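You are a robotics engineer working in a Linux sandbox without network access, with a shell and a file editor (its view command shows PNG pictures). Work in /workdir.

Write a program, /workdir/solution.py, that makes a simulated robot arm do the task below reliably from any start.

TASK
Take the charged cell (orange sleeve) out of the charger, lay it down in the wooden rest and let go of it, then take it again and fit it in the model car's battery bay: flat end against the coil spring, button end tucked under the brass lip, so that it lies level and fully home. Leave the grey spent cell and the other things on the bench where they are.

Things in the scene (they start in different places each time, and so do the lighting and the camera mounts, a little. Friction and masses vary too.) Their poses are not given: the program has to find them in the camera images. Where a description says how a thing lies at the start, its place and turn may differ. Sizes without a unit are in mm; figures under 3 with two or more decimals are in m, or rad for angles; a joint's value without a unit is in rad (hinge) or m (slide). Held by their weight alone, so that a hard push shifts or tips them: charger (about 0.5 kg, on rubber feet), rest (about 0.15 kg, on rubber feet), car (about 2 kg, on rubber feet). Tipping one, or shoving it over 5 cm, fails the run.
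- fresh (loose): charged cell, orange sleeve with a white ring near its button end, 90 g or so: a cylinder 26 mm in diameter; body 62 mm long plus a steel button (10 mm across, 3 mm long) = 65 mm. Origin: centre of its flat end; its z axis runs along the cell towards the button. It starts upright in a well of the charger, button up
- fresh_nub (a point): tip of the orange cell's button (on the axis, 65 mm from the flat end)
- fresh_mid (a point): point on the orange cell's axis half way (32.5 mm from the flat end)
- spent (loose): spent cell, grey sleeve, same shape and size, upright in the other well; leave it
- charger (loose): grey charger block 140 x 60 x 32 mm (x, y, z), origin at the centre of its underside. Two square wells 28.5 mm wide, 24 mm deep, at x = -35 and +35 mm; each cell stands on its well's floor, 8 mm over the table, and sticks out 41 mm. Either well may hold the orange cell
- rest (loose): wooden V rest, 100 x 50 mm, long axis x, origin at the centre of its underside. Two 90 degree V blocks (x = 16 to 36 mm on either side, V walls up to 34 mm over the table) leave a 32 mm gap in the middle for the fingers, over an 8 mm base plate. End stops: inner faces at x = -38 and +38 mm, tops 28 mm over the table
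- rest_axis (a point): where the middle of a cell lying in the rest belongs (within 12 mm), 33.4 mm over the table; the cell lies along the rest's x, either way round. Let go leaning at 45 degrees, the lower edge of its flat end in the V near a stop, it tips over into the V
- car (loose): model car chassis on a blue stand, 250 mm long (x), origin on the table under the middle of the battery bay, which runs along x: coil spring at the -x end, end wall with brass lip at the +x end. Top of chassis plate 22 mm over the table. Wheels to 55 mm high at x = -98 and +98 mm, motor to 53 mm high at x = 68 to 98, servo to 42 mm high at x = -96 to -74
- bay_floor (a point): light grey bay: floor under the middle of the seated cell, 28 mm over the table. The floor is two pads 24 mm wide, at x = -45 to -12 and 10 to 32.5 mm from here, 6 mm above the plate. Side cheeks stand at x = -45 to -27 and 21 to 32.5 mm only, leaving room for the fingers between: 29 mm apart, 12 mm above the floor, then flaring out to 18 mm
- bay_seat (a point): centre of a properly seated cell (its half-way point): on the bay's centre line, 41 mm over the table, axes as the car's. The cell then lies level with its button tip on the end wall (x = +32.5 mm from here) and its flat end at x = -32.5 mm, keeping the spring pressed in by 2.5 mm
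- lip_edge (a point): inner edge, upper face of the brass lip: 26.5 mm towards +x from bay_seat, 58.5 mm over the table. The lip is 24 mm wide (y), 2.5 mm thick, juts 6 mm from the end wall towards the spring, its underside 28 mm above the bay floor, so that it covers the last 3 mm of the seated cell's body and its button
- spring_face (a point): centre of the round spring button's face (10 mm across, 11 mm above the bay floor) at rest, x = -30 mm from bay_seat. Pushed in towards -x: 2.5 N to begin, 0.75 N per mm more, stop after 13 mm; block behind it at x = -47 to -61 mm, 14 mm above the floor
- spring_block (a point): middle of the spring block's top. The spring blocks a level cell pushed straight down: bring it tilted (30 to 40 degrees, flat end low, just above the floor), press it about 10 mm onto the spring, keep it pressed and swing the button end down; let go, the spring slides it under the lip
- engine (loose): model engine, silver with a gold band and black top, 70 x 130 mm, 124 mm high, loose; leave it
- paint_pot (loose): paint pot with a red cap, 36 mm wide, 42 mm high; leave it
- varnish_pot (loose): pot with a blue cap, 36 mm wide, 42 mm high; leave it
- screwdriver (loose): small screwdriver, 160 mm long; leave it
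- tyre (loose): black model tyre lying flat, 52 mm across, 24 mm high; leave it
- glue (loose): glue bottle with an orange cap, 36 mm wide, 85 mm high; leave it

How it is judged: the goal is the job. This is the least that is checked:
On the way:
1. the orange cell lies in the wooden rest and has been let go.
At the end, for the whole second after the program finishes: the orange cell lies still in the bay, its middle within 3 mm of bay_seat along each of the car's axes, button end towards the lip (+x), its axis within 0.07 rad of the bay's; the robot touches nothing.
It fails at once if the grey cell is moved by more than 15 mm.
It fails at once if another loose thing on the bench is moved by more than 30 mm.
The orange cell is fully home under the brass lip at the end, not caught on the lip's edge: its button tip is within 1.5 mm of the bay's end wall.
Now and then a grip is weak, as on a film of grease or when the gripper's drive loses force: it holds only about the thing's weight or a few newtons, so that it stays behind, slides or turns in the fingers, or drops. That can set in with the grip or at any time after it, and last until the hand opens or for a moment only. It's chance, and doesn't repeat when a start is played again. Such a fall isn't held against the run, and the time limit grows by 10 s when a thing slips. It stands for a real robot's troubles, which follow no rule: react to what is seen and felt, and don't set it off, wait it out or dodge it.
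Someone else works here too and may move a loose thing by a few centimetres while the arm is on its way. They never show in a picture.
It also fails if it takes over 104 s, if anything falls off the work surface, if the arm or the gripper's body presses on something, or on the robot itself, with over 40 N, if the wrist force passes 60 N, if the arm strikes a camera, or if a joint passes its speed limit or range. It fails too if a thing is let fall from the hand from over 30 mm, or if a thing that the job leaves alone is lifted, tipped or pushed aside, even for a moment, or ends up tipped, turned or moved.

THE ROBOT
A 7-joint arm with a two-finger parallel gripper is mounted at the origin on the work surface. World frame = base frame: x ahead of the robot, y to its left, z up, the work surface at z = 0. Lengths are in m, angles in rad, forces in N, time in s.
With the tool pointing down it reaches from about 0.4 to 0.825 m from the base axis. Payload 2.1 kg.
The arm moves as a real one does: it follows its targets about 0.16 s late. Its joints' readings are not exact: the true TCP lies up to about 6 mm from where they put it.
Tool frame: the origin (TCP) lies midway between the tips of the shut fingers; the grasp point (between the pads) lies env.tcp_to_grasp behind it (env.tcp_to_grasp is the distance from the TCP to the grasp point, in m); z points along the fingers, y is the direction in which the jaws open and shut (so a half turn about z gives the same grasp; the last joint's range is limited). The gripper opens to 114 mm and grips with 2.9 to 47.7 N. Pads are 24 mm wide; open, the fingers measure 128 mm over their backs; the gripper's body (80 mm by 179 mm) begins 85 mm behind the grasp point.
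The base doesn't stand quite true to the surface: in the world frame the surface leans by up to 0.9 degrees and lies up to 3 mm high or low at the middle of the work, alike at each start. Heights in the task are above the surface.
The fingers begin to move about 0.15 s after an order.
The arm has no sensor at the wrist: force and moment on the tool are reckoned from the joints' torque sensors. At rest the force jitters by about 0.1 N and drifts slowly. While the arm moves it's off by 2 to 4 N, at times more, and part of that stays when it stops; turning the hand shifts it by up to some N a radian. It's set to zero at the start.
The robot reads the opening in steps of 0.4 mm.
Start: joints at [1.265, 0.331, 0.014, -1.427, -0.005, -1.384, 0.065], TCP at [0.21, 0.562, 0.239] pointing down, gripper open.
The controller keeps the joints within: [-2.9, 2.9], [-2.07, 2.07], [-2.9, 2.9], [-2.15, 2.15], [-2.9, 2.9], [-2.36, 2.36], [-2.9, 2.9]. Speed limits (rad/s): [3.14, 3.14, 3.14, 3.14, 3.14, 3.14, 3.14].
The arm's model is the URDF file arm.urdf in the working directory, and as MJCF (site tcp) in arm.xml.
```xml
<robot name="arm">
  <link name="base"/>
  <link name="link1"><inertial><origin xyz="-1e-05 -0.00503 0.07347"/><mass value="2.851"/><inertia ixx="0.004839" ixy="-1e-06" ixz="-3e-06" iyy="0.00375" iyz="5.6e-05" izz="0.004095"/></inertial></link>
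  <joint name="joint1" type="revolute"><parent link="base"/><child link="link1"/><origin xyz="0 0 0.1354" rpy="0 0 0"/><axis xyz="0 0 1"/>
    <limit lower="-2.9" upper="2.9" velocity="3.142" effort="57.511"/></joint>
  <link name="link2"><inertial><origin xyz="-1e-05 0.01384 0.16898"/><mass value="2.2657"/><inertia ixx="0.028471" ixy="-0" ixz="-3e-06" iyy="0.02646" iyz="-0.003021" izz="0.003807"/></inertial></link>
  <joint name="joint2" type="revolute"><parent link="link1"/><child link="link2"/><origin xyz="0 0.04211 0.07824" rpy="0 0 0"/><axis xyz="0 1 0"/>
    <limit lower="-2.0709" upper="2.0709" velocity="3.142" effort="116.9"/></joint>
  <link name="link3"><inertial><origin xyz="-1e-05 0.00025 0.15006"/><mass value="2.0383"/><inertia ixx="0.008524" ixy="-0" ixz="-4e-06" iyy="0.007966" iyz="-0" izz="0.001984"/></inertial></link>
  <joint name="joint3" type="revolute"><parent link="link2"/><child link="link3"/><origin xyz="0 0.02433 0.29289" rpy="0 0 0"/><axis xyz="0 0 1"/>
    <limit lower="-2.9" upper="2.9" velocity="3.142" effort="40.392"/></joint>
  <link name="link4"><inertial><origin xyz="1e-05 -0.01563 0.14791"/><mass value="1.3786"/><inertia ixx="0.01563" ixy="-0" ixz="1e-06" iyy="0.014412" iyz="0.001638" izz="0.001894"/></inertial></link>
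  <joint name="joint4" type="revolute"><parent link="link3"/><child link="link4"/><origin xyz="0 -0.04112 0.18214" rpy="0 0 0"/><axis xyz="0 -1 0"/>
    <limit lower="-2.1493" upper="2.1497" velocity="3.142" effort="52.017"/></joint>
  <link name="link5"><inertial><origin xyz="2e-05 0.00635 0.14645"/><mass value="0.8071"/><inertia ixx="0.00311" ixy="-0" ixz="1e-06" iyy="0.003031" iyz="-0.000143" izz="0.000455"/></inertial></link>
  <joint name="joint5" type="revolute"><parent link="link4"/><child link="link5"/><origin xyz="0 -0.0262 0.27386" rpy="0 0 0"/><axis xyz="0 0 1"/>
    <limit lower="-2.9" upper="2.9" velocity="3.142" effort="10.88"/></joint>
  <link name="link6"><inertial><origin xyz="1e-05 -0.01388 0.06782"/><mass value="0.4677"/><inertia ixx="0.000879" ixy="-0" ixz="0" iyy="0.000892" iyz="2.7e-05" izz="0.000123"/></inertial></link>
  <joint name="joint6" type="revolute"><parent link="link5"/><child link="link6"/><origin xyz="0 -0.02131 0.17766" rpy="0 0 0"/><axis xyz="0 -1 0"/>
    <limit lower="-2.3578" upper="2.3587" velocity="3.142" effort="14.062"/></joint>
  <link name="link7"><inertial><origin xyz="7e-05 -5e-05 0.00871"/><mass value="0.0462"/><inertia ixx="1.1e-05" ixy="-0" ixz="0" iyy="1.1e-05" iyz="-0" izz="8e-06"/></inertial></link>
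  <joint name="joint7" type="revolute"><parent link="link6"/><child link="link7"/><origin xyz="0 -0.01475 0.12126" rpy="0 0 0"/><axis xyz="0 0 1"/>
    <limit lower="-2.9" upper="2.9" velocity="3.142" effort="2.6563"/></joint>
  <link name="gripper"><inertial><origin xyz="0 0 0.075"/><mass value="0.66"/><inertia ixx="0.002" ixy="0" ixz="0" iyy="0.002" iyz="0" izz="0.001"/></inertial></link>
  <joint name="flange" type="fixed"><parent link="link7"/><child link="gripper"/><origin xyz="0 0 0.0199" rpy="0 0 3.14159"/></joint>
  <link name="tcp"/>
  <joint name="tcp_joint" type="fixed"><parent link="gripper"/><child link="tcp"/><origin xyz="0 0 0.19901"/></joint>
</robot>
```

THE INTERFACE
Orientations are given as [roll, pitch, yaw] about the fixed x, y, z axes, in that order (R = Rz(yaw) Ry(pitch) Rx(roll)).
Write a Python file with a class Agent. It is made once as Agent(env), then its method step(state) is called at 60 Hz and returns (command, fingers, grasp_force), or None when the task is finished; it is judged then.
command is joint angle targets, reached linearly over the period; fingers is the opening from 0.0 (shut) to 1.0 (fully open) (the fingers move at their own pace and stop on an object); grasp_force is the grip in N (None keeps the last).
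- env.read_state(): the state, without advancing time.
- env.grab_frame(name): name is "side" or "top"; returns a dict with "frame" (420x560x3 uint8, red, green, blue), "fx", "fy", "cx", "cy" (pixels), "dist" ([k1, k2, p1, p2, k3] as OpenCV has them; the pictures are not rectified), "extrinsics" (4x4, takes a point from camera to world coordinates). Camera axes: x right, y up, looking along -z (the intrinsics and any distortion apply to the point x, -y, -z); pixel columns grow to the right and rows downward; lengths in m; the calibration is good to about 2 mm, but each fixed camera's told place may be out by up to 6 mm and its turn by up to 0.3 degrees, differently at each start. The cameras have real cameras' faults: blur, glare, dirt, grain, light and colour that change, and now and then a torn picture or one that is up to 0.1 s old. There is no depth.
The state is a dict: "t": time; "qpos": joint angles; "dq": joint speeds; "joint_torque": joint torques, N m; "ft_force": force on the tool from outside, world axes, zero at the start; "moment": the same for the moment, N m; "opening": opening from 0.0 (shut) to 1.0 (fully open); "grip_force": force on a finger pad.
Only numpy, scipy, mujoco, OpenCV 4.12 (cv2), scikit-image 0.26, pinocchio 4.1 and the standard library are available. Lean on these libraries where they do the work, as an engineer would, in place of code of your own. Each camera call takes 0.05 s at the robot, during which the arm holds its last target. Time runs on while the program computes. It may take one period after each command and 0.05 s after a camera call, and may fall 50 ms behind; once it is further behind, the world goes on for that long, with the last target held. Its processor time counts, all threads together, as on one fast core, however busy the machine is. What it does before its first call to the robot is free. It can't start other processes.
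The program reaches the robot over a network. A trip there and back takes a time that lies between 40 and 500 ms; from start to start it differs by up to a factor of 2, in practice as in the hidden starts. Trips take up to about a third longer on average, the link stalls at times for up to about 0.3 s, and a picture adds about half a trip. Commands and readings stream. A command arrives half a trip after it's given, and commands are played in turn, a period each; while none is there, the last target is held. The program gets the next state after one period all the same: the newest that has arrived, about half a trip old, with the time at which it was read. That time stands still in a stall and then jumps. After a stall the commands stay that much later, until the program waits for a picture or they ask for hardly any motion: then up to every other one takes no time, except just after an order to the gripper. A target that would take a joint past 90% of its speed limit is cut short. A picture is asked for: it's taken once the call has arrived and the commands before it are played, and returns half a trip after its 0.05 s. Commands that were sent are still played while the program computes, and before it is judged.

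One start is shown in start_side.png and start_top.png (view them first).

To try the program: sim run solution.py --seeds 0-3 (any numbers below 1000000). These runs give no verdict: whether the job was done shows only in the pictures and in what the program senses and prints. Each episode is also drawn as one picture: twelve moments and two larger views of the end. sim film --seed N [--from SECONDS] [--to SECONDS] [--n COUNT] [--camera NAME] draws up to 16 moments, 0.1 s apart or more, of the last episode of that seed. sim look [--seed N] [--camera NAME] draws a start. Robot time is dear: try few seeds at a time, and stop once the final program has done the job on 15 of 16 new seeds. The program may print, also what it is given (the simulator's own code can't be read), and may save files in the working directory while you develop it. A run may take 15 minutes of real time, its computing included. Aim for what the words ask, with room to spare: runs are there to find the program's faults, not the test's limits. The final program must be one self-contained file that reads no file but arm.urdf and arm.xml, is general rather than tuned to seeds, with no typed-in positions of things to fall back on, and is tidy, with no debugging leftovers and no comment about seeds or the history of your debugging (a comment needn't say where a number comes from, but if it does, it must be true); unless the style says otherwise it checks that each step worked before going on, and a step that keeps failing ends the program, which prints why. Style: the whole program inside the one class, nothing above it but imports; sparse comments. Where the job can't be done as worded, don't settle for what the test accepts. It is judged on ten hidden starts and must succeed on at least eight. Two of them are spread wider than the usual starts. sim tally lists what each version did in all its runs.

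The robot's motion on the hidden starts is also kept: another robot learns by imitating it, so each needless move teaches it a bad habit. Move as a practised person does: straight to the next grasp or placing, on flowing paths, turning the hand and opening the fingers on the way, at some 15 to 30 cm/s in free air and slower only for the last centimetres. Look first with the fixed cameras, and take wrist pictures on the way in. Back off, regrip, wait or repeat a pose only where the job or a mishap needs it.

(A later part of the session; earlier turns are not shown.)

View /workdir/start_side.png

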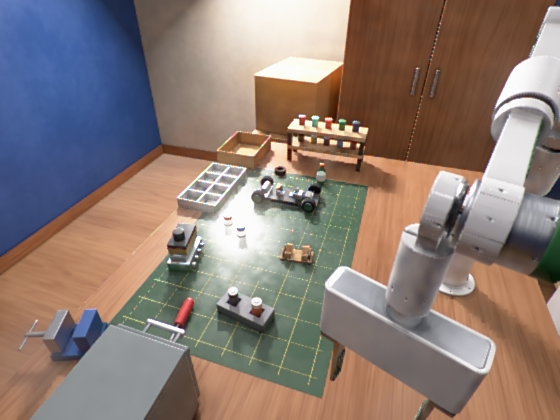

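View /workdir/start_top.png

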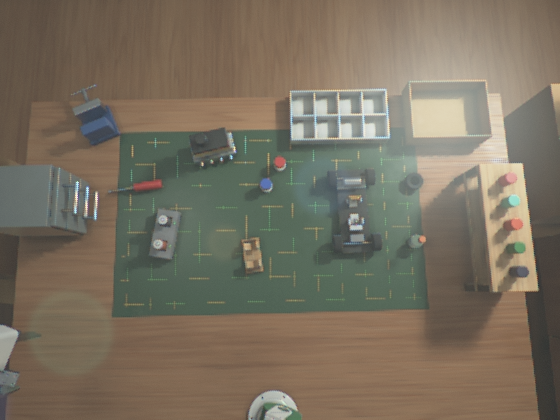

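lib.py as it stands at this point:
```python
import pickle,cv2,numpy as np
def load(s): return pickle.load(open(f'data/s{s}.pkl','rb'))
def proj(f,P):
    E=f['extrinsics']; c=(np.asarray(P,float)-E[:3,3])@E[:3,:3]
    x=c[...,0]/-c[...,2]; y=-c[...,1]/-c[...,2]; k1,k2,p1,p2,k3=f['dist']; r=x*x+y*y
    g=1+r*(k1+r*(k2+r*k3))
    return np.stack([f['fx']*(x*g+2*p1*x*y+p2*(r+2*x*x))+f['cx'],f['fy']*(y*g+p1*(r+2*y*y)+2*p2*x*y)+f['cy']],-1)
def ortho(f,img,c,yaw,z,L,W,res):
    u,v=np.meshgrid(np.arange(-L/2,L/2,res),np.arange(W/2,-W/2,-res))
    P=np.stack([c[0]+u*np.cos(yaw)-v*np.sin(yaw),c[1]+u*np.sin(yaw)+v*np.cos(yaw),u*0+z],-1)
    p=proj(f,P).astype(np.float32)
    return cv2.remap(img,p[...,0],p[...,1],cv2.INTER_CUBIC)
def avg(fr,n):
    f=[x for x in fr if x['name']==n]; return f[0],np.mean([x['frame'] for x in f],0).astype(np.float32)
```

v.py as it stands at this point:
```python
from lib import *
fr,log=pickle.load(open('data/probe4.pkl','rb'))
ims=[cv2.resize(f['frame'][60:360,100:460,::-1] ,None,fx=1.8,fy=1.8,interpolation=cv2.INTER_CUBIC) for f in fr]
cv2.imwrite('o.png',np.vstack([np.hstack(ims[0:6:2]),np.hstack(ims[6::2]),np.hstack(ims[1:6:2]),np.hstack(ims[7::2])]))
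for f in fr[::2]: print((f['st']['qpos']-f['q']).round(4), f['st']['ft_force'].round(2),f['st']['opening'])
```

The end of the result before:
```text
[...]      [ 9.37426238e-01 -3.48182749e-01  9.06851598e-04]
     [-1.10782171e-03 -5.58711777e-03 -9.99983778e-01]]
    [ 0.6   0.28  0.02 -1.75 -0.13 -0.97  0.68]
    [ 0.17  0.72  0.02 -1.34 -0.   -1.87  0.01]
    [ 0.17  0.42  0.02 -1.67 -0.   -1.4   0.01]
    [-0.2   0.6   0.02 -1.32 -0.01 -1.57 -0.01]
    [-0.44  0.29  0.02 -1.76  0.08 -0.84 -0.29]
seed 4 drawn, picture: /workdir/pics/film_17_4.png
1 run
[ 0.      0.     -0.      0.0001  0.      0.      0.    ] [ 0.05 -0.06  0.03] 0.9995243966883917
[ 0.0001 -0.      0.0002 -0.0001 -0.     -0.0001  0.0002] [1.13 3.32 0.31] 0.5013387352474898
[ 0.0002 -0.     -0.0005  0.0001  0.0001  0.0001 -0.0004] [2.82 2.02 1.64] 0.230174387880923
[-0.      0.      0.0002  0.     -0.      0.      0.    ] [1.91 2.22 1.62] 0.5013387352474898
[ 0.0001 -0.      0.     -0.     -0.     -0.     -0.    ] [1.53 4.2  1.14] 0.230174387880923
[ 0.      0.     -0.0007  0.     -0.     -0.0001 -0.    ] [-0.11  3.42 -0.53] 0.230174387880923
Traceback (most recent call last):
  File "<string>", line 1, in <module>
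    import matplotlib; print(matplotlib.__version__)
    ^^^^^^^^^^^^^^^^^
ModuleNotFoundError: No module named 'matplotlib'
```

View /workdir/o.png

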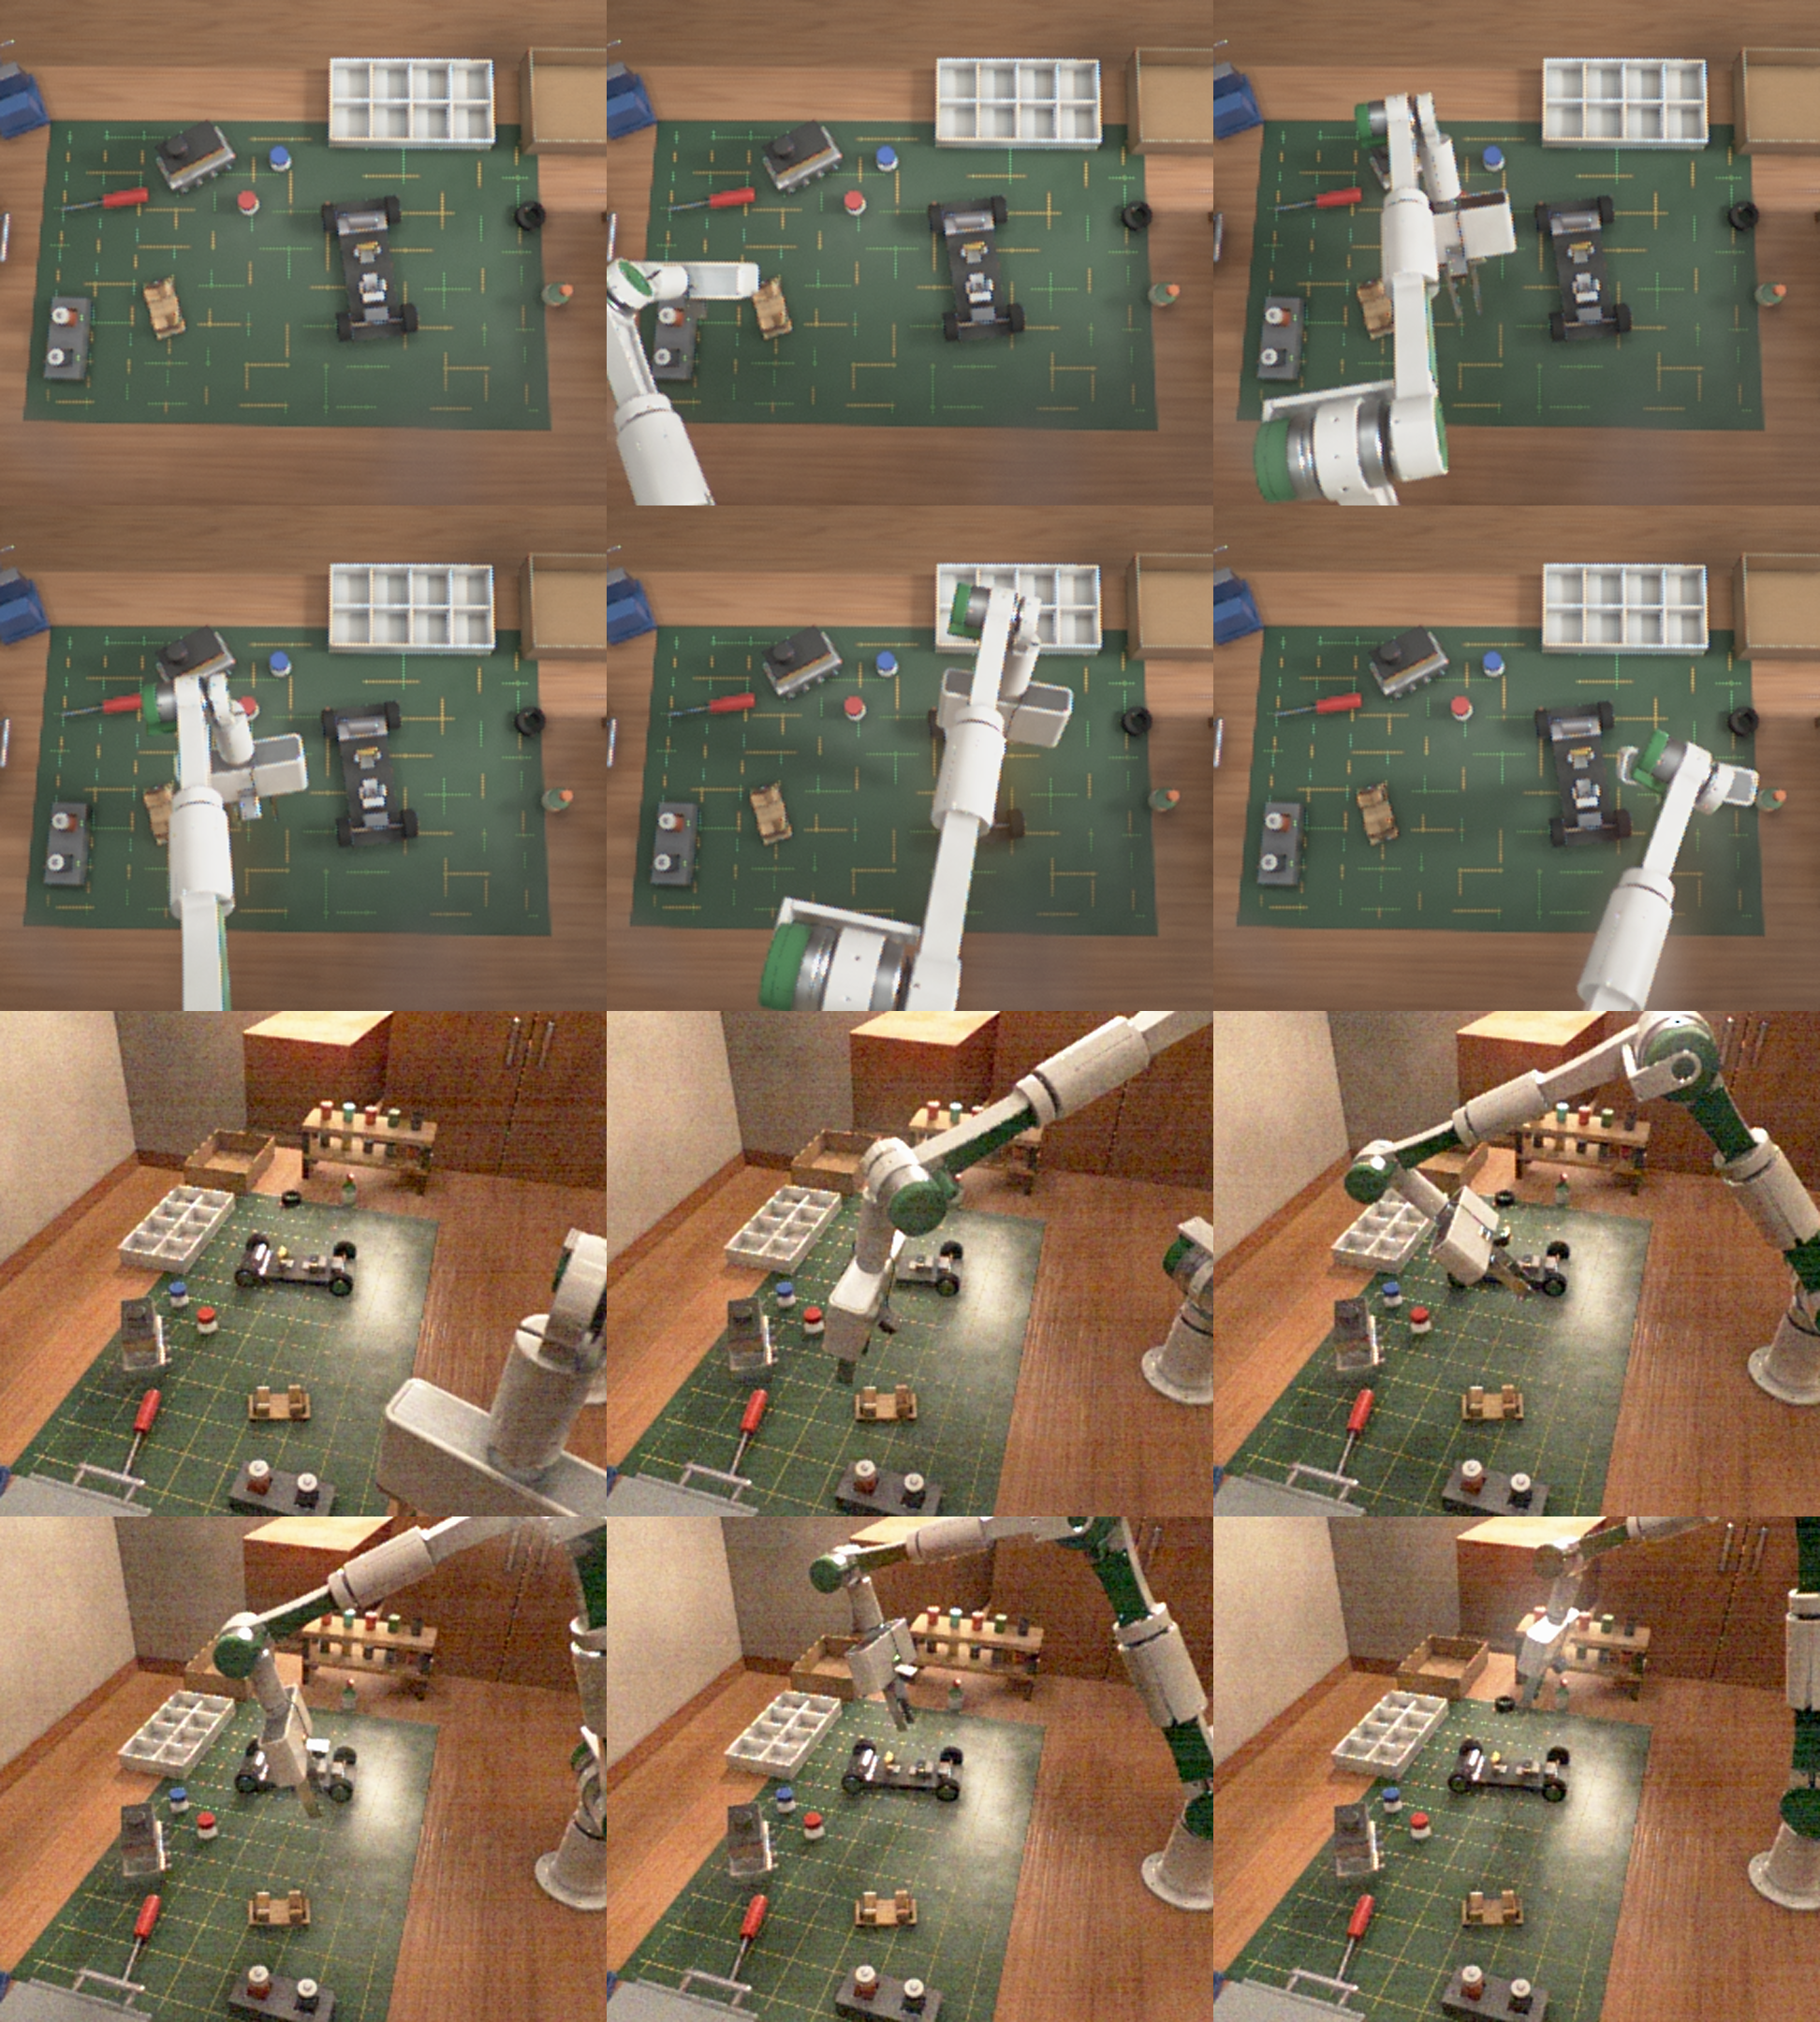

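```bash
cd /workdir; cat >> lib.py <<'E'
import mujoco
_m=mujoco.MjModel.from_xml_path('arm.xml'); _d=mujoco.MjData(_m)
def fk(q):
    _d.qpos[:]=q; mujoco.mj_kinematics(_m,_d); T=np.eye(4); T[:3,3]=_d.site_xpos[0]; T[:3,:3]=_d.site_xmat[0].reshape(3,3); return T
def plot(t,series,name,W=1500,H=220):
    ims=[]; t=np.array(t)
    for lab,Y in series:
        Y=np.array(Y,float).reshape(len(t),-1); im=np.full((H,W,3),255,np.uint8); lo,hi=Y.min()-1e-9,Y.max()+1e-9
        X=60+(t-t[0])/(t[-1]-t[0])*(W-70)
        for s in np.arange(np.ceil(t[0]),t[-1]):
            x=int(np.interp(s,t,X)); cv2.line(im,(x,0),(x,H),(225,)*3); cv2.putText(im,'%d'%s,(x,H-2),0,.35,(0,0,0))
        for v in np.linspace(lo,hi,5):
            y=int(H-15-(v-lo)/(hi-lo)*(H-30)); cv2.line(im,(60,y),(W,y),(225,)*3); cv2.putText(im,'%.3g'%v,(0,y+4),0,.4,(0,0,0))
        for k in range(Y.shape[1]):
            cv2.polylines(im,[np.c_[X,H-15-(Y[:,k]-lo)/(hi-lo)*(H-30)].astype(np.int32)],False,[(0,0,255),(0,160,0),(255,0,0),(0,0,0),(200,0,200),(0,180,220),(180,180,0)][k])
        cv2.putText(im,lab,(70,12),0,.5,(0,0,0)); ims.append(im)
    cv2.imwrite(name,np.vstack(ims))
E
cat > v.py <<'E'
from lib import *
import itertools
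fr,log=pickle.load(open('data/probe4.pkl','rb'))
def crop(f,q,r,c=(0,0,-.09)):
    T=fk(q); k=600/(2*r); u=proj(f,T[:3,:3]@c+T[:3,3])
    im=cv2.warpAffine(f['frame'],np.array([[k,0,300-k*u[0]],[0,k,300-k*u[1]]]),(600,600),flags=cv2.INTER_CUBIC)[...,::-1].copy()
    for b in [((-.04,.04),(-.0895,.0895),(-.0965,-.199)),((-.012,.012),(-.013,.013),(0,-.0965))]:
        V=np.array(list(itertools.product(*b))); p=(proj(f,V@T[:3,:3].T+T[:3,3])-u)*k+300
        for i in range(8):
            for j in (1,2,4): cv2.line(im,tuple(p[i].astype(int)),tuple(p[i^j].astype(int)),(0,0,255))
    return im
ims=[crop(fr[i],fr[i]['q'],55) for i in (2,4,6,8,5,7,9)]
for s in (10,3):
    f,im=avg(load(s),'side'); f['frame']=im.astype(np.uint8); ims.append(crop(f,fr[0]['q'],110,(0,0,-.15)))
cv2.imwrite('o.png',np.vstack([np.hstack(ims[i:i+3]) for i in (0,3,6)]))
t=[l[0]['t'] for l in log]
plot(t,[('F',[l[0]['ft_force'] for l in log]),('M',[l[0]['moment'] for l in log]),('dq',[l[0]['dq'] for l in log]),('err',[fk(l[1])[:3,3]-fk(l[0]['qpos'])[:3,3] for l in log]),('op',[(l[2],l[0]['opening']) for l in log])],'o2.png')
E
python v.py
```

View /workdir/o.png

View /workdir/o2.png

View /workdir/pics/film_17_4.png

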